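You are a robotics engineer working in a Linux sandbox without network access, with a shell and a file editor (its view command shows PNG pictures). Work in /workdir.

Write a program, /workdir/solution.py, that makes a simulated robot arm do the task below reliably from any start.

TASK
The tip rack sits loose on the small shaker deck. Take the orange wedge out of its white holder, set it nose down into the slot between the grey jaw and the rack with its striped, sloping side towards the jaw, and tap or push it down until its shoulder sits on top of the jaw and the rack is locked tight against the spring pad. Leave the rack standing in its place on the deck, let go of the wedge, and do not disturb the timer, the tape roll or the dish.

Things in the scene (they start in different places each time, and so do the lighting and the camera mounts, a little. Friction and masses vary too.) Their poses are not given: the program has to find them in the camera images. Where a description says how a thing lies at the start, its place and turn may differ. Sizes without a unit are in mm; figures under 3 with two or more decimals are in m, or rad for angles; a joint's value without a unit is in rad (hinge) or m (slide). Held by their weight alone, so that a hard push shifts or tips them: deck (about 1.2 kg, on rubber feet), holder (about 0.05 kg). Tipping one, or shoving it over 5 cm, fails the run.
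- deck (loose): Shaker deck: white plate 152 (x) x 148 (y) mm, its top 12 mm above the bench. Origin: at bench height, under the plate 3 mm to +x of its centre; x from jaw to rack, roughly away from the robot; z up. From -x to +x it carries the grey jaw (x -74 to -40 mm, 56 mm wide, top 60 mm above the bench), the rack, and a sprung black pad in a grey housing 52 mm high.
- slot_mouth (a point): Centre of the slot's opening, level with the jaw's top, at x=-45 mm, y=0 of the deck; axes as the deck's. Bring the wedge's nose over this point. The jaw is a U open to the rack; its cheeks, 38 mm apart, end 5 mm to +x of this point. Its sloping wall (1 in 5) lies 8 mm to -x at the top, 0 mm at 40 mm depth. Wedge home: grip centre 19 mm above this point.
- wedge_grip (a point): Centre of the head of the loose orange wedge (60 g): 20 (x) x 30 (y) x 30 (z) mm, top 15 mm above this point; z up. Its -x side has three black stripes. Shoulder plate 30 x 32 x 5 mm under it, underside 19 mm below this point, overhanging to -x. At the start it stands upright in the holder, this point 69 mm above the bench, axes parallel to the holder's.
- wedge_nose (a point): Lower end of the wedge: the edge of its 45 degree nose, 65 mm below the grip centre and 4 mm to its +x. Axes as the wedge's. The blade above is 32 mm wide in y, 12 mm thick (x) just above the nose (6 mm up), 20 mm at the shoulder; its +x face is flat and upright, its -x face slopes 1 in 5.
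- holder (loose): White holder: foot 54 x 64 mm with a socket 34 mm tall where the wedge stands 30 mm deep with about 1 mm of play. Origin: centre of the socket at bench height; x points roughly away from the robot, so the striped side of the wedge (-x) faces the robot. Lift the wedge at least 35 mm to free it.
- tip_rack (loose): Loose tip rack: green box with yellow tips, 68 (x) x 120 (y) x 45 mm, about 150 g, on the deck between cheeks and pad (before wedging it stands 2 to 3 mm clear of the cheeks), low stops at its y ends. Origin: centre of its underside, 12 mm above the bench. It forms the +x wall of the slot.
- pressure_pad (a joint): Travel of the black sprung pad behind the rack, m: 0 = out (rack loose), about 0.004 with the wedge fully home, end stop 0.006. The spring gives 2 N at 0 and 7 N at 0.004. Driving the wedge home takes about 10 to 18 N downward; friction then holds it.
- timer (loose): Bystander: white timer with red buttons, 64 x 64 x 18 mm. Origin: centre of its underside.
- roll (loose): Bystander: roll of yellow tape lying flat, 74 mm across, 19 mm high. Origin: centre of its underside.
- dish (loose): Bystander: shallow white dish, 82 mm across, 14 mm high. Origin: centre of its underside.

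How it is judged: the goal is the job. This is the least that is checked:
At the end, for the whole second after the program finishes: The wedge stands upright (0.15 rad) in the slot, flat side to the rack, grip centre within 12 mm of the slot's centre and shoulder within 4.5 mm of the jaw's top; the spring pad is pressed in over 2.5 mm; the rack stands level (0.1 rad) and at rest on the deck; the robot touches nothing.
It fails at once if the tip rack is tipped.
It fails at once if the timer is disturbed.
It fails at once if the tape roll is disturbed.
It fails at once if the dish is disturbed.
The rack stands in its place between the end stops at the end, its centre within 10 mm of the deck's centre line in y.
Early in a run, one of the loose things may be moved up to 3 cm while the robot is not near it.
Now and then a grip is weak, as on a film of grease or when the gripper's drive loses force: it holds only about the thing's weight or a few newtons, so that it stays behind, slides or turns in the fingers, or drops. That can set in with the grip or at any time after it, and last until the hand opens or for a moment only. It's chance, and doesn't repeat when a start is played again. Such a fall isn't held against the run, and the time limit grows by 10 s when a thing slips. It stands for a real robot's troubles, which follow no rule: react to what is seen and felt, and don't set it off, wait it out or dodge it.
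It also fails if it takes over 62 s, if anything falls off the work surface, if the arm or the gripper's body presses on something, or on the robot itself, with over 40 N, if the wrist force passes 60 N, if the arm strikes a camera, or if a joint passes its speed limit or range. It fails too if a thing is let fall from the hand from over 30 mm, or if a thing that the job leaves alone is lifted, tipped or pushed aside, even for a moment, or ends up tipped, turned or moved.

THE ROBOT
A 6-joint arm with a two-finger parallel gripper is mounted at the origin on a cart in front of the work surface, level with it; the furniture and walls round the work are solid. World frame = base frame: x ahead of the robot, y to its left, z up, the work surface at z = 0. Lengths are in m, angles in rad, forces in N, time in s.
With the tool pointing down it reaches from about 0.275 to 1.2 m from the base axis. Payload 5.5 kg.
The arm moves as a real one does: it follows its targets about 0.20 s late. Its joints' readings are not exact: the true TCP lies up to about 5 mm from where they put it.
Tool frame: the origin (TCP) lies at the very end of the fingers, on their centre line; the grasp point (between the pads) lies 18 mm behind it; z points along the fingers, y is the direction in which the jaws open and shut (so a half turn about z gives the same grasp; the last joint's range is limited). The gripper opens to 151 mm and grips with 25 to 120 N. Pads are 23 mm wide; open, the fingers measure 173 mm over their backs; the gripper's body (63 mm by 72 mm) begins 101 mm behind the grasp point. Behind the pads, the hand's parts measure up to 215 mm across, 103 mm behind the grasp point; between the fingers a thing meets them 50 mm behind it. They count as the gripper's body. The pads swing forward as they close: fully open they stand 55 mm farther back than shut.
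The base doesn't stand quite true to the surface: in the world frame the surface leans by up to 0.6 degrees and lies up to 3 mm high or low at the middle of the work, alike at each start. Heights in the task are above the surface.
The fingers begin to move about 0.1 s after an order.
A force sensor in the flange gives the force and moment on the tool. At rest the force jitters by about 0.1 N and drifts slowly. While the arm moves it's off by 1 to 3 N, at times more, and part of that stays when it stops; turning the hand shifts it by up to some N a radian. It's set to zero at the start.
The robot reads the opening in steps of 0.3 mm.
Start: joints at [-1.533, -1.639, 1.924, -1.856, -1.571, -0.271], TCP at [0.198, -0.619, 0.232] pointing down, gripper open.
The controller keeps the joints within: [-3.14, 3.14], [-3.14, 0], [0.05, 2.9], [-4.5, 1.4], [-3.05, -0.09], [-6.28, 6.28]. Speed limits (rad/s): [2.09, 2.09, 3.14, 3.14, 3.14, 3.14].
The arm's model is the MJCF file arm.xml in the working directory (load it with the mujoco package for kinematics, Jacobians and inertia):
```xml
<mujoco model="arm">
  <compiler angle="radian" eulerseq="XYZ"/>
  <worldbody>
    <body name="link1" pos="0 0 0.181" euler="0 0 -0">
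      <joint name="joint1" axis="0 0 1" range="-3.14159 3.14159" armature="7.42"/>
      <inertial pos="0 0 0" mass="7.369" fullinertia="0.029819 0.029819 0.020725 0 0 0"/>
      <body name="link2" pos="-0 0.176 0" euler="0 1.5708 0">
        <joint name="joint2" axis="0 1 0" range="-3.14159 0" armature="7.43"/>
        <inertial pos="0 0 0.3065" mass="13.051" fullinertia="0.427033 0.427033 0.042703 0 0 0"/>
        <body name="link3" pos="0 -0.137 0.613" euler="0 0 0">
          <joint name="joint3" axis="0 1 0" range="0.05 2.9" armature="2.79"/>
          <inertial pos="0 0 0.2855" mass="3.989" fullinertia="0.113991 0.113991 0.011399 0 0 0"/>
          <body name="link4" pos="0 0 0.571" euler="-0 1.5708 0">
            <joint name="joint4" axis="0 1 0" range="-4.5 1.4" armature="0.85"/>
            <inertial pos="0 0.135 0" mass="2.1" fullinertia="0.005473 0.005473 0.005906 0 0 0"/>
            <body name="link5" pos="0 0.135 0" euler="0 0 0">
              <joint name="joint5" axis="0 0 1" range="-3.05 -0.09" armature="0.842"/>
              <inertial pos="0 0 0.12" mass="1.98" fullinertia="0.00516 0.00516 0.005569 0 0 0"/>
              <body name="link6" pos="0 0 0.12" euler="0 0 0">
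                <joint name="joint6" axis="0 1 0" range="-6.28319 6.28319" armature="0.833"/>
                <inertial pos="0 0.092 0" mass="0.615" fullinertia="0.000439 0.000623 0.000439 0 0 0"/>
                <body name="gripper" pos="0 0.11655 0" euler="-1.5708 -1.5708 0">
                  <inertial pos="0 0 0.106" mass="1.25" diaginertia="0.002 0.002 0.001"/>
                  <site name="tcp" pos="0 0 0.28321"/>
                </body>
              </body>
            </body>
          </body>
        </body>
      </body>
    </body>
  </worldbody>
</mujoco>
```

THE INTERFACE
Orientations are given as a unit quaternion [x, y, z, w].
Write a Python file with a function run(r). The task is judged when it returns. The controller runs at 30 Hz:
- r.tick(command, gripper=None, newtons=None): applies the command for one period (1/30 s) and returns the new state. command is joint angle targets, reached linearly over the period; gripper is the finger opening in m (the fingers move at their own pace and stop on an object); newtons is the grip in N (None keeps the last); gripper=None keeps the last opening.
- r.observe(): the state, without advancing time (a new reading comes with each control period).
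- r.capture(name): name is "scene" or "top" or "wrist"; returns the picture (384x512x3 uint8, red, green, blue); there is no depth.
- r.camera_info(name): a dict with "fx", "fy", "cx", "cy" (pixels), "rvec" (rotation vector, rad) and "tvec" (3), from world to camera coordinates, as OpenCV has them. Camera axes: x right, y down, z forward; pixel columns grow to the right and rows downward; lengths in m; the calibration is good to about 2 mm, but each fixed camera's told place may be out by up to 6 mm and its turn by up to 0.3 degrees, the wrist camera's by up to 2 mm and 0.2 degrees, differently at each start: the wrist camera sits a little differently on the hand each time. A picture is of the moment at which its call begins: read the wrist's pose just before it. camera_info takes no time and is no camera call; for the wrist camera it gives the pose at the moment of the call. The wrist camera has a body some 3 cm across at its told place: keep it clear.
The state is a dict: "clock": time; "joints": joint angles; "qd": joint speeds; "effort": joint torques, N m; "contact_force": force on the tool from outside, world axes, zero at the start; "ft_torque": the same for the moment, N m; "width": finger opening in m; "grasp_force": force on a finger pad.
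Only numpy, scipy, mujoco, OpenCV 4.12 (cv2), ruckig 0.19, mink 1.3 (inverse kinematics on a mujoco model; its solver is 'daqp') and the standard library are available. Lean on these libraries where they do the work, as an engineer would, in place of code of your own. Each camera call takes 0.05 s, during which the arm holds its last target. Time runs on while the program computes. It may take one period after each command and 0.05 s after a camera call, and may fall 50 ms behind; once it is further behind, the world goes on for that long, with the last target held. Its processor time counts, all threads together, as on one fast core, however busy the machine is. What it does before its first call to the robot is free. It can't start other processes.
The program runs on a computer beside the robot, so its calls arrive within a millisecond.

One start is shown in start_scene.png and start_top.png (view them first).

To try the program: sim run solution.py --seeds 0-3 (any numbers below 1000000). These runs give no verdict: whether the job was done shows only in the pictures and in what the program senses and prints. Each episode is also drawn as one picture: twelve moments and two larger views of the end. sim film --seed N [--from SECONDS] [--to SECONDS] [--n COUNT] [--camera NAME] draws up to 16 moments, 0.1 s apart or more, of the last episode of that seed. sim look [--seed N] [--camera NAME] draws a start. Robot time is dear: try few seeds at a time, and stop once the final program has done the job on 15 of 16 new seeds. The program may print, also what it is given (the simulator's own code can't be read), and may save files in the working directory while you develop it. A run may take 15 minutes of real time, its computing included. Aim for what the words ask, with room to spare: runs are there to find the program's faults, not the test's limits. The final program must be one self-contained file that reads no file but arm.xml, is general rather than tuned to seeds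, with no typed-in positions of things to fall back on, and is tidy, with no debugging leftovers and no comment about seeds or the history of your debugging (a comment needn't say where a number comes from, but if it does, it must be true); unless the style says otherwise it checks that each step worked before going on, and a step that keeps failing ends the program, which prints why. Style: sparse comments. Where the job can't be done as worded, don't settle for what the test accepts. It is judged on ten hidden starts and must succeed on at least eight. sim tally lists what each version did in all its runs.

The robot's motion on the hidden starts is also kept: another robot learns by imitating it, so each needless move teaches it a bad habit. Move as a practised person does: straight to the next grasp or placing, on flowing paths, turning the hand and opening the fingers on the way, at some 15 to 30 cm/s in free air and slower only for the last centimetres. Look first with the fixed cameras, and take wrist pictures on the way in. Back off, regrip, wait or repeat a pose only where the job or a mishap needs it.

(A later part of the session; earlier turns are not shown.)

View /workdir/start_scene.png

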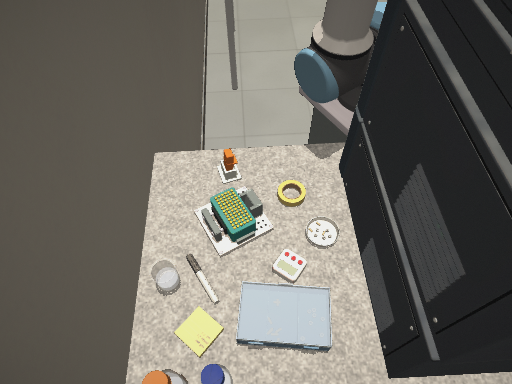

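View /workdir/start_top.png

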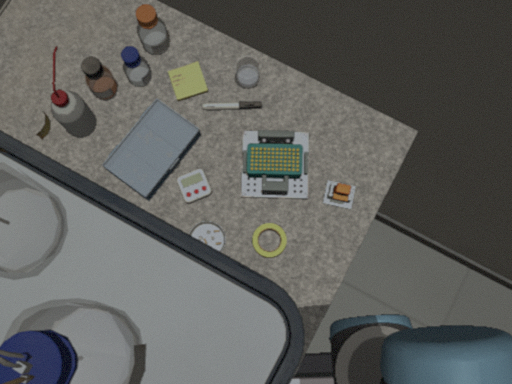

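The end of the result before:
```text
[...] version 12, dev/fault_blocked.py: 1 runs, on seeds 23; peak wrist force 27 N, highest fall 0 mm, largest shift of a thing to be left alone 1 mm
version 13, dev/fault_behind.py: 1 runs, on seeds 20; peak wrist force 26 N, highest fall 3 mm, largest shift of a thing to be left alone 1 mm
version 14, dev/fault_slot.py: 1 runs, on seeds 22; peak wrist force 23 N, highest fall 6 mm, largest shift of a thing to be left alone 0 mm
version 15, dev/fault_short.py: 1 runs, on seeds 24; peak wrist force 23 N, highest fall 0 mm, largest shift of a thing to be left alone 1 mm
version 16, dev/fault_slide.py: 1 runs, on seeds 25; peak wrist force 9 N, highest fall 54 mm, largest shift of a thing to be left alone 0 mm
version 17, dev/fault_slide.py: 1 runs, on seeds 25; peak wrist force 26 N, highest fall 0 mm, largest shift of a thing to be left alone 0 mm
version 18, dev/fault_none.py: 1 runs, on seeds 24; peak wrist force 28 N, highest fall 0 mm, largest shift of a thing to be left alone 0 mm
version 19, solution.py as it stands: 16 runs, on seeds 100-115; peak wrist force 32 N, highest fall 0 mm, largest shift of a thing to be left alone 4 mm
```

```bash
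cd /workdir && sim tally --help 2>&1 | head -20; sim tally | head -20; ls -t | head -60; ls -t dev | head -30
```

```bash
cd /workdir && sim film --seed 111 --from 3 --to 11 --n 16 --camera scene
```

```text
usage: sim tally [-h] [program]

positional arguments:
  program

options:
  -h, --help  show this help message and exit
versions 1-7: 26 runs
version 8, dev/logged.py: 8 runs, on seeds 11-18; peak wrist force 29 N, highest fall 0 mm, largest shift of a thing to be left alone 1 mm
version 9, dev/fault_behind.py: 1 runs, on seeds 20; peak wrist force 60 N, highest fall 3 mm, largest shift of a thing to be left alone 25 mm
version 10, dev/fault_socket.py: 1 runs, on seeds 21; peak wrist force 26 N, highest fall 17 mm, largest shift of a thing to be left alone 0 mm
version 11, dev/fault_slot.py: 1 runs, on seeds 22; peak wrist force 28 N, highest fall 3 mm, largest shift of a thing to be left alone 8 mm
version 12, dev/fault_blocked.py: 1 runs, on seeds 23; peak wrist force 27 N, highest fall 0 mm, largest shift of a thing to be left alone 1 mm
version 13, dev/fault_behind.py: 1 runs, on seeds 20; peak wrist force 26 N, highest fall 3 mm, largest shift of a thing to be left alone 1 mm
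version 14, dev/fault_slot.py: 1 runs, on seeds 22; peak wrist force 23 N, highest fall 6 mm, largest shift of a thing to be left alone 0 mm
version 15, dev/fault_short.py: 1 runs, on seeds 24; peak wrist force 23 N, highest fall 0 mm, largest shift of a thing to be left alone 1 mm
version 16, dev/fault_slide.py: 1 runs, on seeds 25; peak wrist force 9 N, highest fall 54 mm, largest shift of a thing to be left alone 0 mm
version 17, dev/fault_slide.py: 1 runs, on seeds 25; peak wrist force 26 N, highest fall 0 mm, largest shift of a thing to be left alone 0 mm
version 18, dev/fault_none.py: 1 runs, on seeds 24; peak wrist force 28 N, highest fall 0 mm, largest shift of a thing to be left alone 0 mm
version 19, solution.py as it stands: 16 runs, on seeds 100-115; peak wrist force 32 N, highest fall 0 mm, largest shift of a thing to be left alone 4 mm
__pycache__
dev
pics
solution.py
data
arm.xml
start_scene.png
start_top.png
b.png
a.png
ends.py
fault_none.py
fault_slide.py
fault.txt
debug_version.py
t11.py
t10.py
fault_short.py
fault_slot.py
fault_behind.py
fault_blocked.py
fault_socket.py
fault.sh
t9.py
t8.py
t7.py
out.txt
logged.py
t6.py
t5.py
t4.py
t3.py
wrap.txt
go.sh
t2.py
t1.py
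v9.py
v8.py
```

```text
picture: /workdir/pics/part_2_111.png
```

View /workdir/pics/part_2_111.png

```bash
cd /workdir && cat dev/ends.py; ls pics | head -80; ls data | tail -20; cat solution.py
```

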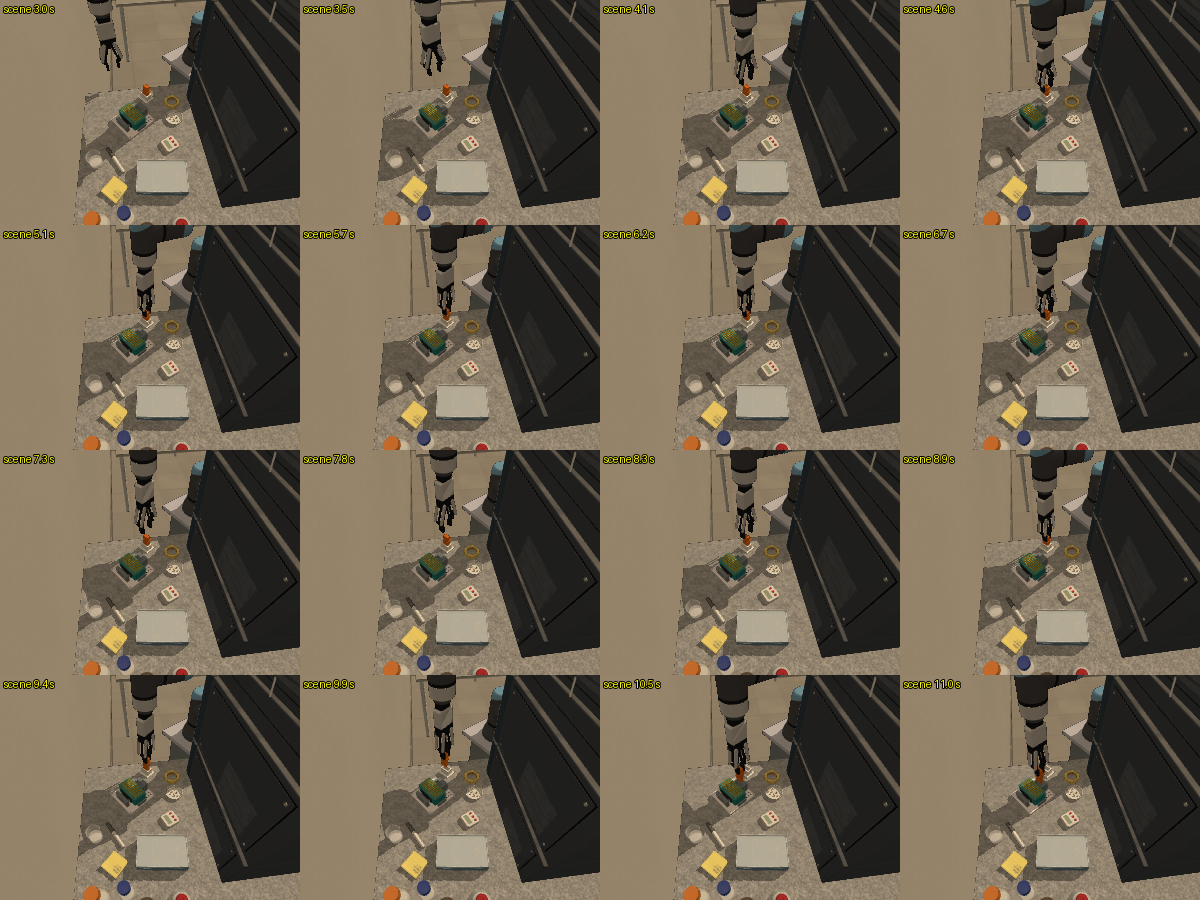

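```text
import cv2,glob,numpy as np
L=[]
for s in range(100,116):
    im=cv2.imread(sorted(glob.glob(f'pics/film_*_{s}.png'))[-1]);t=cv2.resize(im[730:990,140:440],None,fx=1.6,fy=1.6,interpolation=cv2.INTER_CUBIC);cv2.putText(t,str(s),(5,20),0,.7,(0,255,255),2);L.append(t)
cv2.imwrite('dev/a.png',np.vstack([np.hstack(L[i:i+4]) for i in range(0,16,4)]))
L=[]
for s in range(100,116):
    im=cv2.imread(sorted(glob.glob(f'pics/film_*_{s}.png'))[-1]);L.append(cv2.resize(np.hstack([im[65:185,70:220],im[515:635,970:1120]]),None,fx=1.6,fy=1.6,interpolation=cv2.INTER_CUBIC))
cv2.imwrite('dev/b.png',np.vstack([np.hstack(L[i:i+4]) for i in range(0,16,4)]))
film_13_1.png
film_14_1.png
film_15_1.png
film_16_1.png
film_20_2.png
film_20_3.png
film_20_4.png
film_20_5.png
film_26_10.png
film_26_11.png
film_26_6.png
film_26_7.png
film_26_8.png
film_26_9.png
film_34_11.png
film_34_12.png
film_34_13.png
film_34_14.png
film_34_15.png
film_34_16.png
film_34_17.png
film_34_18.png
film_35_20.png
film_36_21.png
film_37_22.png
film_38_23.png
film_39_20.png
film_40_22.png
film_41_24.png
film_42_25.png
film_43_25.png
film_44_24.png
film_52_100.png
film_52_101.png
film_52_102.png
film_52_103.png
film_52_104.png
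film_52_105.png
film_52_106.png
film_52_107.png
film_60_108.png
film_60_109.png
film_60_110.png
film_60_111.png
film_60_112.png
film_60_113.png
film_60_114.png
film_60_115.png
look_1.png
look_2.png
part_0_1.png
part_1_1.png
part_2_111.png
g_1799216613146_1019.pkl
g_1799216614491_1022.pkl
g_1799216616482_1028.pkl
g_1799216617176_1025.pkl
g_1799216629128_1051.pkl
g_1799216630379_1054.pkl
r_175907.pkl
r_181629.pkl
r_183965.pkl
r_184592.pkl
r_185363.pkl
r_186368.pkl
r_186979.pkl
r_191767.pkl
r_202988.pkl
r_213192.pkl
r_215016.pkl
r_215109.pkl
r_216729.pkl
r_225783.pkl
"""Take the wedge out of its holder and drive it home between the jaw and the tip rack."""
import cv2
import mink
import mujoco
import numpy as np
from ruckig import InputParameter, Ruckig, Trajectory
from scipy.interpolate import BSpline
from scipy.optimize import least_squares
from scipy.spatial import cKDTree
from scipy.spatial.transform import Rotation

cv2.setNumThreads(1)
DT, SHUTTER = 1 / 30, 0.05
UP = np.array([0, 0, 1.0, 0, 0, 0])

# The room, in aisle axes: n towards the wall, s along it. A tall cabinet faces the wall.
AISLE = Rotation.from_euler("z", np.pi / 6).as_matrix()
WALL_N = 0.667
CABINET_N, CABINET_S, CABINET_ROUND = 0.155, 0.272, 0.04
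# The elbow clears the cabinet only while the hand passes low and near the wall: n, s, z.
PASSAGE = [(0.580, -0.24, 0.09), (0.590, -0.08, 0.06), (0.578, 0.10, 0.09)]
PASSAGE_HEADING = -2.05
BENCH_Z = 0.002

# Deck frame.
SLOT = np.array([-0.045, 0, 0.060])
HOLES = np.array([(x, y, 0.012) for x in (-0.064, -0.051) for y in (-0.058, -0.044, 0.044, 0.058)])
PITCH, TIP_Z = 0.00877, 0.060
CELLS = np.array([(i - 2.5, j - 5.5) for i in range(6) for j in range(12)])
TIPS_LOOSE, TIPS_LOCKED = -0.0057, -0.0013  # x of the middle of the grid

# Wedge, from its grip centre.
NOSE, SHOULDER, SHOULDER_TOP, HEAD_TOP = 0.065, 0.019, 0.014, 0.015
GRIP_IN_HOLDER, HOLDER_RIM = 0.069, 0.034

OPEN, GRIP_N, SEAT_N = 0.044, 60, 21
FINGER_GAP, HOVER = 0.005, 0.06
# Heights above home: the nose level with the jaw's top, clear above it, and safely inside.
ENTRY = NOSE - SHOULDER
APPROACH, ENTERED = ENTRY + 0.012, ENTRY - 0.008
SLIP_DOUBT = (0.002, 0.0003, 0.01, 0.1, 0, 0)


class Failed(Exception):
    pass


class Slipped(Exception):
    pass


def frame(p, rot=(0, 0, 0)):
    T = np.eye(4)
    T[:3, :3], T[:3, 3] = cv2.Rodrigues(np.array(rot, float))[0], p
    return T


def apply(T, points):
    return points @ T[:3, :3].T + T[:3, 3]


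def yaw_of(T):
    return np.arctan2(T[1, 0], T[0, 0])


FLIP = frame((0, 0, 0), (np.pi, 0, 0))


def to_frame(pose):
    """A pose is x, y, z, heading, lean, roll of the hand, zero angles pointing down."""
    return frame(pose[:3], Rotation.from_euler("ZYX", pose[3:]).as_rotvec()) @ FLIP


def to_pose(T):
    return np.r_[T[:3, 3], Rotation.from_matrix((T @ FLIP)[:3, :3]).as_euler("ZYX")]


# ---------------------------------------------------------------- vision

def kernel(size):
    return np.ones((size, size), np.uint8)


class View:
    def __init__(self, image, info, hand=None, width=0.0):
        self.image, self.hand, self.width = image, hand, width
        R = cv2.Rodrigues(np.array(info["rvec"], float))[0]
        K = np.array([[info["fx"], 0, info["cx"]], [0, info["fy"], info["cy"]], [0, 0, 1]])
        self.P = K @ np.c_[R, info["tvec"]]
        self.eye, self.focal = -R.T @ info["tvec"], info["fx"]
        sample = image[::6, ::6].reshape(-1, 3).astype(np.float32)
        grey = sample[(sample.min(1) > 0.6 * sample.max(1)) & (sample.min(1) > 60)]
        white = np.median(grey, 0) if len(grey) > 50 else np.ones(3)
        self.rgb = cv2.transform(image.astype(np.float32), np.diag(white.mean() / white / 255))
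        self.hue, self.sat, self.val = cv2.split(cv2.cvtColor(self.rgb, cv2.COLOR_RGB2HSV))

    def project(self, points):
        h = points @ self.P[:, :3].T + self.P[:, 3]
        return h[..., :2] / h[..., 2:]

    def on_plane(self, pixels, z):
        rays = np.c_[pixels, np.ones(len(pixels))] @ np.linalg.inv(self.P[:, :3]).T
        return self.eye + rays * (z - self.eye[2]) / rays[:, 2:]

    def scale(self, point):
        return self.focal / (self.P[2, :3] @ point + self.P[2, 3])

    def clear(self, pixels):
        """Which pixels are inside the picture and not on the hand."""
        u, v = pixels.T
        ok = (u > 2) & (v > 2) & (u < self.image.shape[1] - 3) & (v < self.image.shape[0] - 3)
        if self.hand is None:
            return ok
        half = self.width / 2
        tip, pad, link, palm = self.project(apply(self.hand, np.array(
            [[0.008, 0, 0], [0, half - 0.003, 0], [0.03, half + 0.04, -0.09], [0, 0, -0.11]])))
        off = abs(u - tip[0])
        between = (off < abs(pad[0] - tip[0])) & (v < palm[1])
        return ok & ((v < tip[1] - 7) | between | (off > abs(link[0] - tip[0])))

    def green(self):
        return (self.hue > 135) & (self.hue < 200) & (self.sat > 0.27) & (self.val > 0.12)

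    def orange_blobs(self, near, reach):
        """Outlines of the orange patches that could be the wedge, nearest first."""
        scale, centre = self.scale(near), self.project(near)
        low = np.clip(centre - (reach + 0.07) * scale, 0, None).astype(int)
        high = np.clip(centre + (reach + 0.07) * scale, 0, None).astype(int)
        box = np.s_[low[1]:high[1], low[0]:high[0]]
        hue, sat, val = self.hue[box], self.sat[box], self.val[box]
        if min(hue.shape) < 8:
            return []
        chroma = self.rgb[box][..., 0] - self.rgb[box][..., 2]
        vivid = (sat > np.where(hue < 28, 0.27, 0.39)) & (val > 0.16) & (hue > 3)
        glaring = (hue < 48) & (val > 0.75 * np.percentile(val, 99.5))
        blobs = []
        # Glare shifts the orange towards the yellow of the tips and the tape, so try with and without it.
        for orange in (hue < 35, (hue < 35) | glaring):
            mask = cv2.morphologyEx(np.uint8(vivid & orange), cv2.MORPH_OPEN, kernel(3))
            # The edge lies where the colour has fallen to half, whatever grey is behind it.
            share = chroma / (cv2.dilate(chroma * mask, kernel(5)) + 1e-3) * cv2.dilate(mask, kernel(3))
            share[cv2.erode(mask, kernel(5)) > 0] = 1
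            mask = np.uint8(cv2.resize(share, None, fx=2, fy=2) > 0.5)
            for c in cv2.findContours(mask, cv2.RETR_EXTERNAL, cv2.CHAIN_APPROX_NONE)[0]:
                blob, area = c[:, 0] / 2 - 0.25 + low, cv2.contourArea(c) / (2 * scale) ** 2
                known = any(abs(len(b) - len(blob)) < 5 and abs(b.mean(0) - blob.mean(0)).max() < 0.2
                            for b in blobs)
                if 4e-4 < area < 3.3e-3 and not known:
                    blobs.append(blob)
        return sorted(blobs, key=lambda b: np.linalg.norm(b.mean(0) - centre))


def peaks(response, threshold, size):
    """Local maxima, to a fraction of a pixel."""
    top = (response == cv2.dilate(response, kernel(size))) & (response > threshold)
    v, u = np.array(np.nonzero(top[1:-1, 1:-1])) + 1

    def shift(a, b):
        return 0.5 * (a - b) / np.minimum(a + b - 2 * response[v, u], -1e-9)
    return np.c_[u + shift(response[v, u - 1], response[v, u + 1]),
                 v + shift(response[v - 1, u], response[v + 1, u])]


def rack_outline(view):
    mask = cv2.morphologyEx(view.green().astype(np.uint8), cv2.MORPH_OPEN, kernel(2))
    contours = cv2.findContours(mask, cv2.RETR_EXTERNAL, cv2.CHAIN_APPROX_SIMPLE)[0]
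    return max((cv2.convexHull(c) for c in contours), key=cv2.contourArea, default=None)


class Deck:
    """Deck pose and the rack's place on it, from the grid of tips and the holes in the plate."""

    def __init__(self, view):
        outline = rack_outline(view)
        if outline is None:
            raise Failed("no tip rack in the top picture")
        flat = view.on_plane(outline[:, 0], 0.05)[:, :2].astype(np.float32)
        centre, size, angle = cv2.minAreaRect(flat * 1000)
        if not 100 < max(size) < 150:
            raise Failed("the green patch in the top picture is not the size of the tip rack")
        yaw = (np.radians(angle) + (np.pi if size[0] > size[1] else np.pi / 2)) % np.pi - np.pi / 2
        # x, y, z, yaw of the deck, then x, y, yaw of the tips on the deck
        self.x = np.array([centre[0] / 1000, centre[1] / 1000, BENCH_Z, yaw, TIPS_LOOSE, 0, 0])

    @property
    def frame(self):
        return frame(self.x[:3], (0, 0, self.x[3]))

    @property
    def slot(self):
        return self.frame @ frame(SLOT)

    @staticmethod
    def model(x):
        deck = frame(x[:3], (0, 0, x[3]))
        rack = deck @ frame((x[4], x[5], TIP_Z), (0, 0, x[6]))
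        return np.vstack([apply(rack, np.c_[CELLS * PITCH, np.zeros(len(CELLS))]), apply(deck, HOLES)])

    def find_tips(self, view):
        """Numbers and pixels of the tips in sight, and the deck pose they suggest."""
        outline = rack_outline(view)
        if outline is None or cv2.contourArea(outline) < 2500:
            return None
        z = self.x[2] + TIP_Z
        u, v, w, h = cv2.boundingRect(outline)
        patch = view.rgb[v:v + h, u:u + w]
        yellow = cv2.GaussianBlur(patch[..., 0] - patch[..., 2], (0, 0), 2.0)
        pixels = peaks(yellow, 0.08, 5) + (u, v)
        col, row = np.round(pixels).astype(int).T
        pixels = pixels[view.clear(pixels) & (view.hue[row, col] > 28) & (view.sat[row, col] > 0.4)]
        if len(pixels) < 24:
            return None
        flat = view.on_plane(pixels, z)[:, :2] @ [1, 1j]
        spacing, other = cKDTree(np.c_[flat.real, flat.imag]).query(np.c_[flat.real, flat.imag], 4)
        steps = (flat[other] - flat[:, None])[abs(spacing - PITCH) < 0.15 * PITCH]
        if len(steps) < 40:
            return None
        prior = np.exp(1j * self.x[3])
        step = abs(steps).mean() * prior * np.exp(0.25j * np.angle(np.sum((steps / prior) ** 4)))
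        grid = (flat - flat.mean()) / step
        phase = np.angle([np.exp(2j * np.pi * g).sum() for g in (grid.real, grid.imag)]) / (2 * np.pi) + 0.5
        # A grid laid a row off puts that row on the green rim.
        shifts = np.mgrid[-3:3, -6:6].reshape(2, -1).T + phase
        centres = flat.mean() + step * (shifts @ [1, 1j])
        trial = centres[:, None] + step * (CELLS @ [1, 1j])
        seen = view.project(np.stack([trial.real, trial.imag, np.full(trial.shape, z)], -1)).reshape(-1, 2)
        miss, match = cKDTree(pixels).query(seen, distance_upper_bound=3)
        hit = np.isfinite(miss)
        score = (hit * 1.0 - (~hit & view.clear(seen))).reshape(trial.shape).sum(1)
        best, second = np.argsort(-score)[:2]
        if score[best] < 20 or score[best] - score[second] < 3:
            return None
        hit, match = hit.reshape(trial.shape)[best], match.reshape(trial.shape)[best]
        x = self.x.copy()
        x[3] = np.angle(step) - x[6]
        origin = centres[best] - np.exp(1j * x[3]) * (x[4] + 1j * x[5])
        x[:2] = origin.real, origin.imag
        return np.nonzero(hit)[0], pixels[match[hit]], x

    def find_holes(self, view, x):
        expected = view.project(self.model(x)[len(CELLS):])
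        grey = cv2.cvtColor(view.image, cv2.COLOR_RGB2GRAY)
        around = cv2.morphologyEx(grey, cv2.MORPH_CLOSE, kernel(7)).astype(np.float32)
        dark = cv2.GaussianBlur((around - grey) / (around + 25), (0, 0), 1.0)
        pixels = peaks(dark, 0.25, 5)
        numbers = np.nonzero(view.clear(expected))[0]
        if not len(pixels) or not len(numbers):
            return numbers[:0], pixels[:0]
        miss, match = cKDTree(pixels).query(expected[numbers])
        offset = pixels[match] - expected[numbers]
        agree = (np.linalg.norm(offset[:, None] - offset, axis=2) < 1.5) & (miss < 6)
        keep = agree[agree.sum(1).argmax()]
        keep &= keep.sum() >= 3
        return numbers[keep] + len(CELLS), pixels[match[keep]]

    def update(self, view):
        """Take in a wrist picture; true if it showed both the rack and the plate."""
        found = self.find_tips(view)
        if found is None:
            return False
        tips, tip_pixels, x = found
        holes, hole_pixels = self.find_holes(view, x)
        if not len(holes):
            return False
        numbers, pixels = np.r_[tips, holes], np.vstack([tip_pixels, hole_pixels])

        def residual(x, weight):
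            return np.r_[(view.project(self.model(x)[numbers]) - pixels).ravel(), x[6] / 0.002] * weight
        fit = least_squares(residual, x, method="lm", ftol=1e-3, args=(1,))
        weight = 1 / np.hypot(1, fit.fun / 0.5)
        self.x = least_squares(residual, fit.x, method="lm", ftol=1e-3, args=(weight,)).x
        return True


def wedge_parts(depth):
    """Corners of the head, the shoulder and the blade down to `depth`, allowing for rounded edges."""
    def prism(profile, half):
        return np.array([(x, y, z) for x, z in profile for y in (-half, half)]) / 1000
    depth = np.clip(depth * 1000, 20, 65)
    taper = min(depth, 59)
    blade = [(10, -19), (-10, -19), (10, -taper), (-10 + (taper - 19) / 5, -taper)]
    if depth > 59:
        blade += [(69 - depth, -depth), (depth - 61, -depth)]
    signs = np.mgrid[-1:2:2, -1:2:2, -1:2:2].reshape(3, -1).T
    head = np.vstack([signs * (np.array([10, 15, 15]) - 2.2 * (1 - axis)) for axis in np.eye(3)]) / 1000
    return [head, prism([(-19.7, -14), (10, -14), (-19.7, -18.5), (10, -18.5)], 15.4), prism(blade, 16)]


def outside(corners, pixels):
    """Signed distance of pixels from the convex hull of the corners."""
    corners = corners[cv2.convexHull(corners.astype(np.float32), returnPoints=False)[:, 0]]
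    edges = corners - np.concatenate([corners[-1:], corners[:-1]])
    normals = edges[:, ::-1] * (1, -1) / (np.hypot(*edges.T)[:, None] + 1e-9)
    return (pixels @ normals.T - (corners * normals).sum(1)).max(1)
< truncated lines 377-491 >
...to its target, which avoids swinging back."""
        here = to_pose(self.hand)
        self.base, self.moves, self.arrival = here + coast * (self.target(self.time) - here), [], self.time

    def tick(self, lead=0.0):
        now = self.robot.observe()["clock"]
        self.time += min(now - self.clock, DT + SHUTTER)
        self.clock = now
        self.base = self.base + sum(m.at(np.inf) for m in self.moves if m.end <= self.time)
        self.moves = [m for m in self.moves if m.end > self.time]
        joints = self.solve(self.solver, self.target(self.time + DT + lead), 2)
        self.state = self.robot.tick(joints, self.width, GRIP_N)

    def wait(self, seconds):
        for _ in range(round(seconds / DT)):
            self.tick()

    def finish(self, early=None):
        while self.moves and (early is None or self.time_left > early):
            self.tick()

    def look(self, camera="wrist"):
        if self.moves:
            # The target is held during a picture, so lead it by half of that time.
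            self.tick(SHUTTER / 2)
        self.state = self.robot.observe()
        info = self.robot.camera_info(camera)
        hand = self.hand if camera == "wrist" else None
        return View(self.robot.capture(camera), info, hand, self.state["width"])

    def room(self, pose):
        """Least distance of the wrist, the hand and its camera from the wall and the cabinet."""
        self.scratch.update(self.solver.q)
        self.solve(self.scratch, pose, 7)
        wrist = self.scratch.data.xpos[4:8]
        hand = apply(to_frame(pose), np.array([[0, 0, -0.12], [0.098, 0, -0.223]]))
        n, s, _ = (np.vstack([wrist, hand]) @ AISLE.T).T
        corner = np.hypot(np.maximum(n - CABINET_N + CABINET_ROUND, 0),
                          np.maximum(CABINET_S + CABINET_ROUND - s, 0)) - CABINET_ROUND
        return (np.minimum(corner, WALL_N - n) - (0.06, 0.06, 0.055, 0.05, 0.06, 0.02)).min()


# ---------------------------------------------------------------- the job

def upright(wedge):
    """The wedge as it stands once the pads have taken up its lean in the socket."""
    yaw = yaw_of(wedge)
    return frame(wedge[:3, 3], (0, 0, yaw)) @ frame((0.05 * wedge[2, 0], 0, 0))


def grasp_pose(wedge, lean):
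    """Pads on the head's broad faces, fingertips just above the shoulder, camera on the right."""
    below = SHOULDER_TOP - FINGER_GAP - 0.012 * np.sin(lean)
    tip = apply(wedge, np.array([0, below * np.tan(lean), -below]))
    return np.r_[tip, yaw_of(wedge) - np.pi / 2, lean, 0]


def squared(held):
    """The wedge's pose in the hand once the pads have turned it flat and centred it."""
    turn = np.cross(held[:3, 0], [0, np.sign(held[1, 0]), 0])
    T = frame((0, 0, 0), turn) @ held
    T[:3, 3] = held[:3, 3] * (1, 0, 1)
    return T


def in_slot(height):
    """Wedge pose in the slot frame, `height` above home, running just clear of the sloping wall."""
    return frame((0.0023 - 0.17 * max(height, 0), 0, SHOULDER + height))


class Job:
    def __init__(self, arm):
        self.arm, self.lean, self.deck_seen = arm, 0.0, False
        self.held = self.taken = None
        top = arm.look("top")
        self.deck = Deck(top)
        self.wedge = frame(self.deck.x[:3])
        if not any(self.sight_wedge(view, 0.32, (-0.5, 0.5)) for view in (arm.look("scene"), top)):
            raise Failed("the fixed cameras do not show an upright wedge")

    def sight_wedge(self, view, reach, turns=(0,)):
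        """Update the pose of the wedge in its holder; true if it was seen."""
        self.deck_seen = view.hand is not None and self.deck.update(view)
        guess = self.wedge.copy()
        guess[2, 3] = self.deck.x[2] + GRIP_IN_HOLDER
        found = find_standing(view, guess, reach, GRIP_IN_HOLDER - HOLDER_RIM, turns)
        if found is not None:
            self.wedge = upright(found)
        return found is not None

    def sight_held(self, doubt):
        """Update how the wedge sits in the fingers, and the deck; true if the wedge was seen."""
        view = self.arm.look()
        self.feel()
        self.deck_seen = self.deck.update(view)
        last = view.hand @ self.held
        over_holder = np.linalg.norm((last - self.wedge)[:2, 3]) < 0.01
        depth = last[2, 3] - self.deck.x[2] - (HOLDER_RIM if over_holder else SLOT[2])
        fits = [fit_wedge(view, blob, view.hand @ self.taken, doubt, depth)
                for blob in view.orange_blobs(last[:3, 3], 0.0)[:2]]
        T, error = min(fits, key=lambda fit: fit[1], default=(last, np.inf))
        if error < 1.2:
            self.held = np.linalg.inv(view.hand) @ T
        return error < 1.2

    def feel(self):
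        if not 0.014 < self.arm.state["width"] < 0.024:
            raise Slipped("the wedge is not between the fingers")

    def firm(self):
        return self.arm.state["grasp_force"] > 0.6 * GRIP_N

    def grasp(self):
        """The grasp, leaning only as far as is needed to keep the wrist off the cabinet."""
        while self.lean < 0.3 and self.arm.room(grasp_pose(self.wedge, self.lean)) < 0.015:
            self.lean += 0.02
        return grasp_pose(self.wedge, self.lean)

    def over_slot(self, height):
        return to_pose(self.deck.slot @ in_slot(height) @ np.linalg.inv(self.held))

    def reach(self):
        """From the start, through the passage, to above the wedge."""
        arm = self.arm
        passage = [np.r_[np.array(p) @ AISLE, PASSAGE_HEADING, 0, 0] for p in PASSAGE]
        hover = self.grasp() + HOVER * UP
        if arm.room(hover) < -0.01:
            raise Failed("the holder stands too close to the cabinet or the wall for the wrist")
        arm.width = OPEN
        arm.glide(*passage, hover + 0.045 * UP, hover)
        arm.finish(early=1.1)
        for _ in range(3):
            if self.sight_wedge(arm.look("scene"), 0.06):
                arm.steer(self.grasp() + HOVER * UP)
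            arm.finish(early=0.55)
            while arm.time_left > -0.7:
                if self.sight_wedge(arm.look(), 0.06, (0, -0.8, 0.8)):
                    arm.steer(self.grasp() + HOVER * UP)
                    arm.finish(early=0.45)
                    return
                arm.wait(2 * DT)
            arm.arrival = arm.time
        raise Failed("the wrist camera does not find the wedge")

    def lower(self, until=0.0, gripping=False):
        """Let the moves run until `until` before their end; false if a touch stopped them."""
        arm = self.arm
        while arm.time_left > until:
            arm.tick()
            if gripping:
                self.feel()
            if arm.state["contact_force"][2] > 9:
                arm.halt()
                return False
        return True

    def take(self):
        """Come down over the head and close on it."""
        arm = self.arm
        pose = self.grasp()
        arm.glide(pose + min(HOVER, arm.goal[2] - pose[2]) * UP, pose, speed=0.12)
        while arm.time_left > 0.4 and self.lower(until=arm.time_left - 0.08):
            if self.sight_wedge(arm.look(), 0.02):
                arm.steer(self.grasp())
        self.lower()
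        arm.width = 0.0
        for _ in range(15):
            arm.tick()
            if self.firm():
                break
        else:
            raise Slipped("the fingers do not close firmly")
        self.feel()
        self.held = self.taken = squared(np.linalg.inv(arm.hand) @ self.wedge)

    def put_back(self, start):
        arm = self.arm
        arm.halt(coast=0.6)
        arm.wait(0.25)
        if self.sight_held(SLIP_DOUBT):
            arm.glide(start + (self.held[2, 3] - self.taken[2, 3]) * UP, speed=0.08)
            self.lower(until=-0.15, gripping=True)
        raise Slipped("the grip gave way while the wedge was still in its holder")

    def carry(self):
        """Lift the wedge out and bring its nose over the slot, watching it all the way."""
        arm = self.arm
        start = arm.goal
        arm.glide(start + (self.over_slot(APPROACH)[2] + 0.008 - start[2]) * UP, speed=0.2)
        self.sight_held((0.002, 0.003, 0, 0, 0, 0))
        self.taken = self.held
        crossing = False
        while arm.time_left > 0.15 or not crossing:
            arm.wait(2 * DT)
            seen = self.sight_held(SLIP_DOUBT)
            slid = self.held[2, 3] - self.taken[2, 3]
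            in_socket = (arm.hand @ self.held)[2, 3] - NOSE < self.deck.x[2] + HOLDER_RIM
            if in_socket and (slid > 0.004 or not self.firm()):
                self.put_back(start)
            if crossing:
                arm.steer(self.over_slot(APPROACH))
            elif arm.target(arm.time)[2] - start[2] - slid > 0.04 or not arm.moves:
                hover = self.over_slot(APPROACH)
                arm.glide(hover + 0.008 * UP, hover)
                crossing = True
        if not (seen and self.deck_seen):
            self.line_up()

    def line_up(self):
        """Hold the nose above the slot and measure both afresh."""
        arm = self.arm
        for _ in range(3):
            arm.glide(self.over_slot(APPROACH), speed=0.1)
            arm.finish()
            if self.sight_held((0.002, 0.003, 0.01, 0.2, 0, 0)) and self.deck_seen:
                arm.glide(self.over_slot(APPROACH), speed=0.1)
                arm.finish()
                return
        raise Failed("cannot see how the wedge lines up with the slot")

    def drive(self, height, gripping=True):
        """Lower the wedge from `height` above home until it stops; returns the height reached."""
        arm, axes = self.arm, self.deck.frame[:3, :3]
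        home = self.over_slot(0)[2]
        zero, speed = arm.state["contact_force"], 0.0
        seat_in_hand, looked = self.held[2, 3], arm.time
        while True:
            force = axes.T @ (arm.state["contact_force"] - zero)
            actual = arm.hand[2, 3] - home
            if actual > ENTRY + 0.004 and abs(force[2]) < 4:
                zero = 0.7 * zero + 0.3 * arm.state["contact_force"]
            limit = 8 if actual > ENTERED else SEAT_N + 6 if actual > 0.003 else SEAT_N
            if force[2] > limit or actual < -0.015:
                arm.halt()
                return actual
            period, slid = DT, 0.0
            if gripping:
                self.feel()
                # Until the rack bears on it, the wedge can slide down in the fingers and land early.
                if 0.02 < actual < ENTRY and arm.time - looked > 0.15:
                    period, looked = DT + SHUTTER, arm.time
                    if self.sight_held(SLIP_DOUBT) and self.held[2, 3] - seat_in_hand > 0.003:
                        slid, seat_in_hand = self.held[2, 3] - seat_in_hand, self.held[2, 3]
            creep = 0.00025 * (SEAT_N + 10 - force[2])
            fastest = 0.03 if height > ENTRY - 0.004 else 0.05
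            speed = min(speed + 0.3 * DT, fastest, max(creep, 4.5 * (height - slid)))
            drop = speed * period + slid
            step = (in_slot(height - drop) - in_slot(height))[:3, 3] + (0, 0, slid)
            height, home = height - drop, home + slid
            # The rack's spring pushes back along x; any other side force is given way to.
            step[:2] += 0.0003 * DT * (force[:2] - np.clip(force[:2], (-10, -3), (2, 3)))
            arm.base = arm.base + np.r_[axes @ step, 0, 0, 0]
            arm.tick()

    def insert(self):
        arm = self.arm
        for _ in range(3):
            # A last look while starting down, with the hand nearly still.
            arm.glide(self.over_slot(APPROACH - 0.003), speed=0.015)
            arm.wait(4 * DT)
            self.sight_held(SLIP_DOUBT)
            arm.steer(self.over_slot(APPROACH - 0.003))
            if self.drive(APPROACH - 0.003) < ENTERED:
                return
            print("The nose met the jaw; lining up again.")
            self.line_up()
        raise Failed("the wedge does not enter the slot")

    def press(self):
        """Push a wedge that stands in the slot home with the shut fingertips."""
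        arm = self.arm
        self.held = frame((0, 0, HEAD_TOP)) @ FLIP @ frame((0, 0, 0), (0, 0, np.pi / 2))
        above = self.over_slot(0.036)
        arm.glide(np.r_[arm.goal[:2], above[2:]], above, speed=0.15)
        arm.finish()
        arm.width = 0.0
        arm.wait(0.3)
        self.drive(0.036, gripping=False)
        arm.glide(arm.goal + 0.01 * UP)
        arm.wait(0.2)

    def release(self, rise):
        arm = self.arm
        arm.width = OPEN
        arm.wait(0.2)
        arm.glide(arm.goal + rise * UP, speed=0.2)
        arm.finish()
        while arm.state["width"] < OPEN - 0.002 and arm.time_left > -0.5:
            arm.tick()

    def in_the_slot(self, view):
        return find_standing(view, self.deck.slot @ in_slot(0.005), 0.025, SHOULDER, rise=0.01) is not None

    def inspect(self):
        """Where the wedge is after letting go: "home", "slot" or "holder"."""
        arm = self.arm
        for attempt in range(4):
            view = arm.look()
            in_holder = self.sight_wedge(view, 0.03)
            if self.in_the_slot(view):
                if self.deck_seen:
                    return "home" if self.deck.x[4] > TIPS_LOCKED - 0.0006 else "slot"
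            elif in_holder:
                return "holder"
            better = arm.goal.copy()
            if attempt > 0:
                scene = arm.look("scene")
                if self.in_the_slot(scene):
                    better = grasp_pose(self.deck.slot, self.lean)
                elif self.sight_wedge(scene, 0.05):
                    better = self.grasp()
                else:
                    break
            better[2] = self.deck.x[2] + 0.135
            arm.glide(better, speed=0.15)
            arm.finish()
            arm.wait(0.2)
        raise Failed("the wedge stands neither in the slot nor in its holder; it has probably fallen over")

    def do(self):
        self.reach()
        place = "holder"
        for _ in range(6):
            try:
                if place == "holder":
                    self.take()
                    self.carry()
                    self.insert()
                else:
                    self.press()
                self.release(0.05)
            except Slipped as reason:
                print("Slip:", reason)
                self.arm.halt(coast=0.6 if self.arm.target(self.arm.time)[2] > self.arm.hand[2, 3] else 0)
                self.release(0.0)
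            place = self.inspect()
            if place == "home":
                return
        raise Failed(f"the wedge is still not home; it stands in the {place}")


def run(r):
    arm = Arm(r, mujoco.MjModel.from_xml_path("arm.xml"))
    try:
        job = Job(arm)
        job.do()
        print(f"The wedge is home; the rack stands {(job.deck.x[4] - TIPS_LOOSE) * 1000:.1f} mm "
              f"past its usual loose place, {job.deck.x[5] * 1000:+.1f} mm off the centre line.")
    except Failed as reason:
        print("Stopped:", reason)
```

```bash
cd /workdir && sim film --help; sim film --seed 111 --from 0 --to 20 --n 2 --camera top; python -c "
import cv2,glob,os
f=max(glob.glob('pics/part_*'),key=os.path.getmtime);print(f,cv2.imread(f).shape, cv2.imread('pics/film_60_111.png').shape)"
```

```text
usage: sim film [-h] [--seed SEED] [--from START] [--to STOP] [--n N]
                [--camera CAMERA]

options:
  -h, --help       show this help message and exit
  --seed SEED
  --from START
  --to STOP
  --n N
  --camera CAMERA
picture: /workdir/pics/part_3_111.png
pics/part_3_111.png (450, 1200, 3) (1125, 1200, 3)
```

```bash
cd /workdir && for s in $(seq 100 115); do sim film --seed $s --from 0 --to 20 --n 2 --camera top >/dev/null; done; python - <<'E'
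import cv2,glob,os,numpy as np
L=[]
for s in range(100,116):
    f=max(glob.glob(f'pics/part_*_{s}.png'),key=os.path.getmtime);im=cv2.imread(f)
    a,b=im[:,:600],im[:,600:]
    t=np.clip(cv2.absdiff(a,b).astype(int)*3+a*0.25,0,255).astype(np.uint8);cv2.putText(t,str(s),(5,50),0,.8,(0,255,255),2);L.append(t)
cv2.imwrite('dev/a.png',np.vstack([np.hstack(L[i:i+4]) for i in range(0,16,4)]))
E
```

View /workdir/dev/a.png

View /workdir/pics/part_3_111.png

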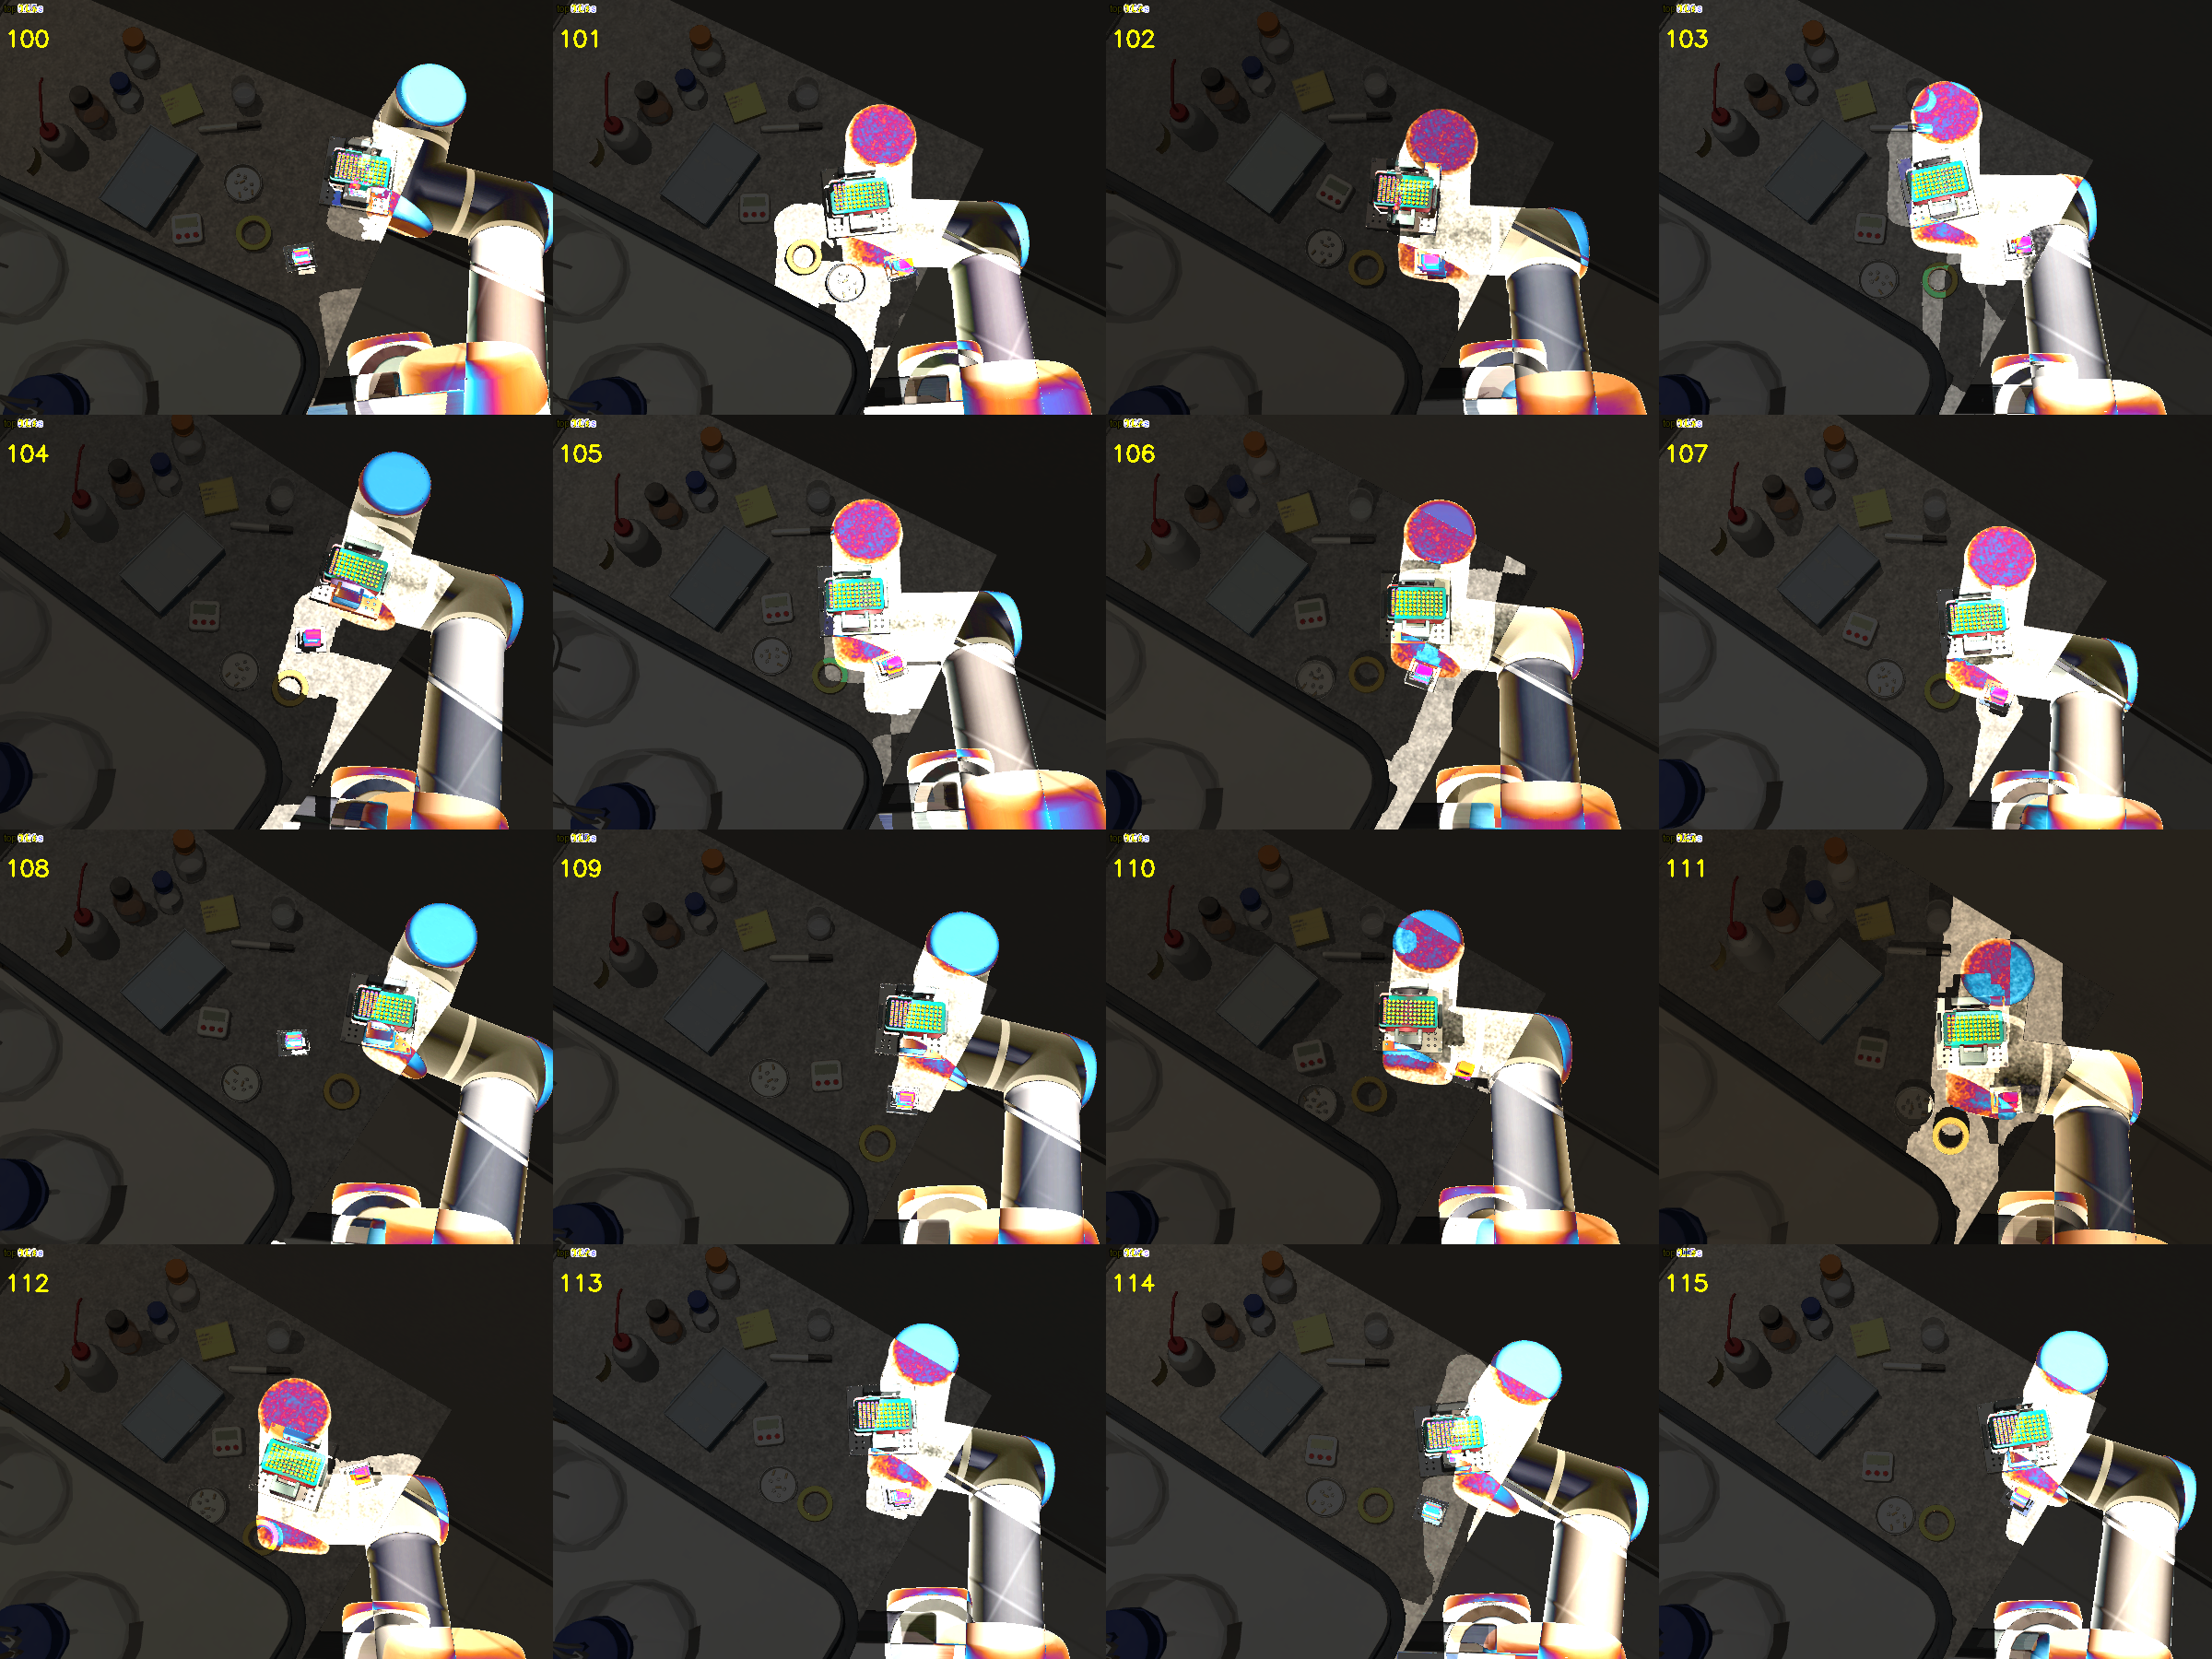

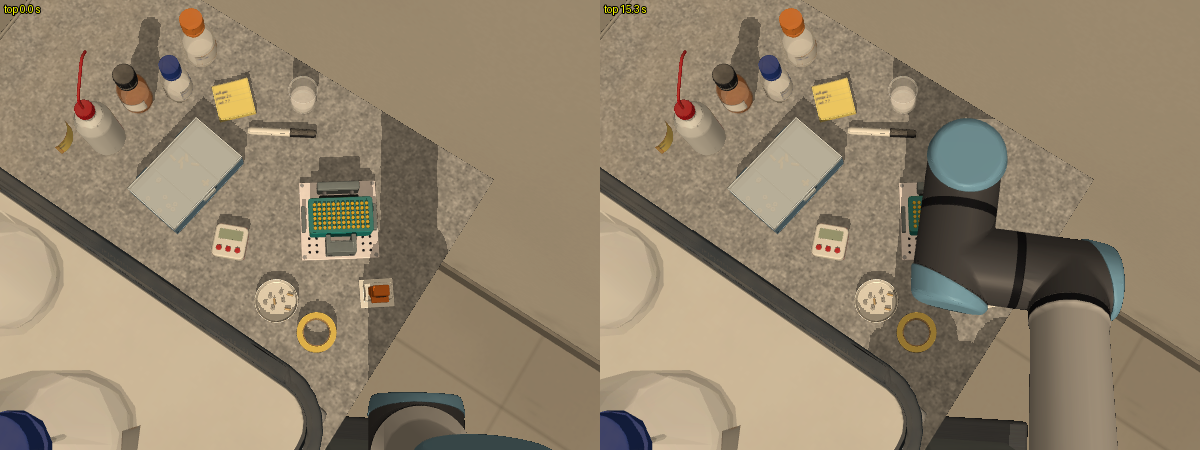

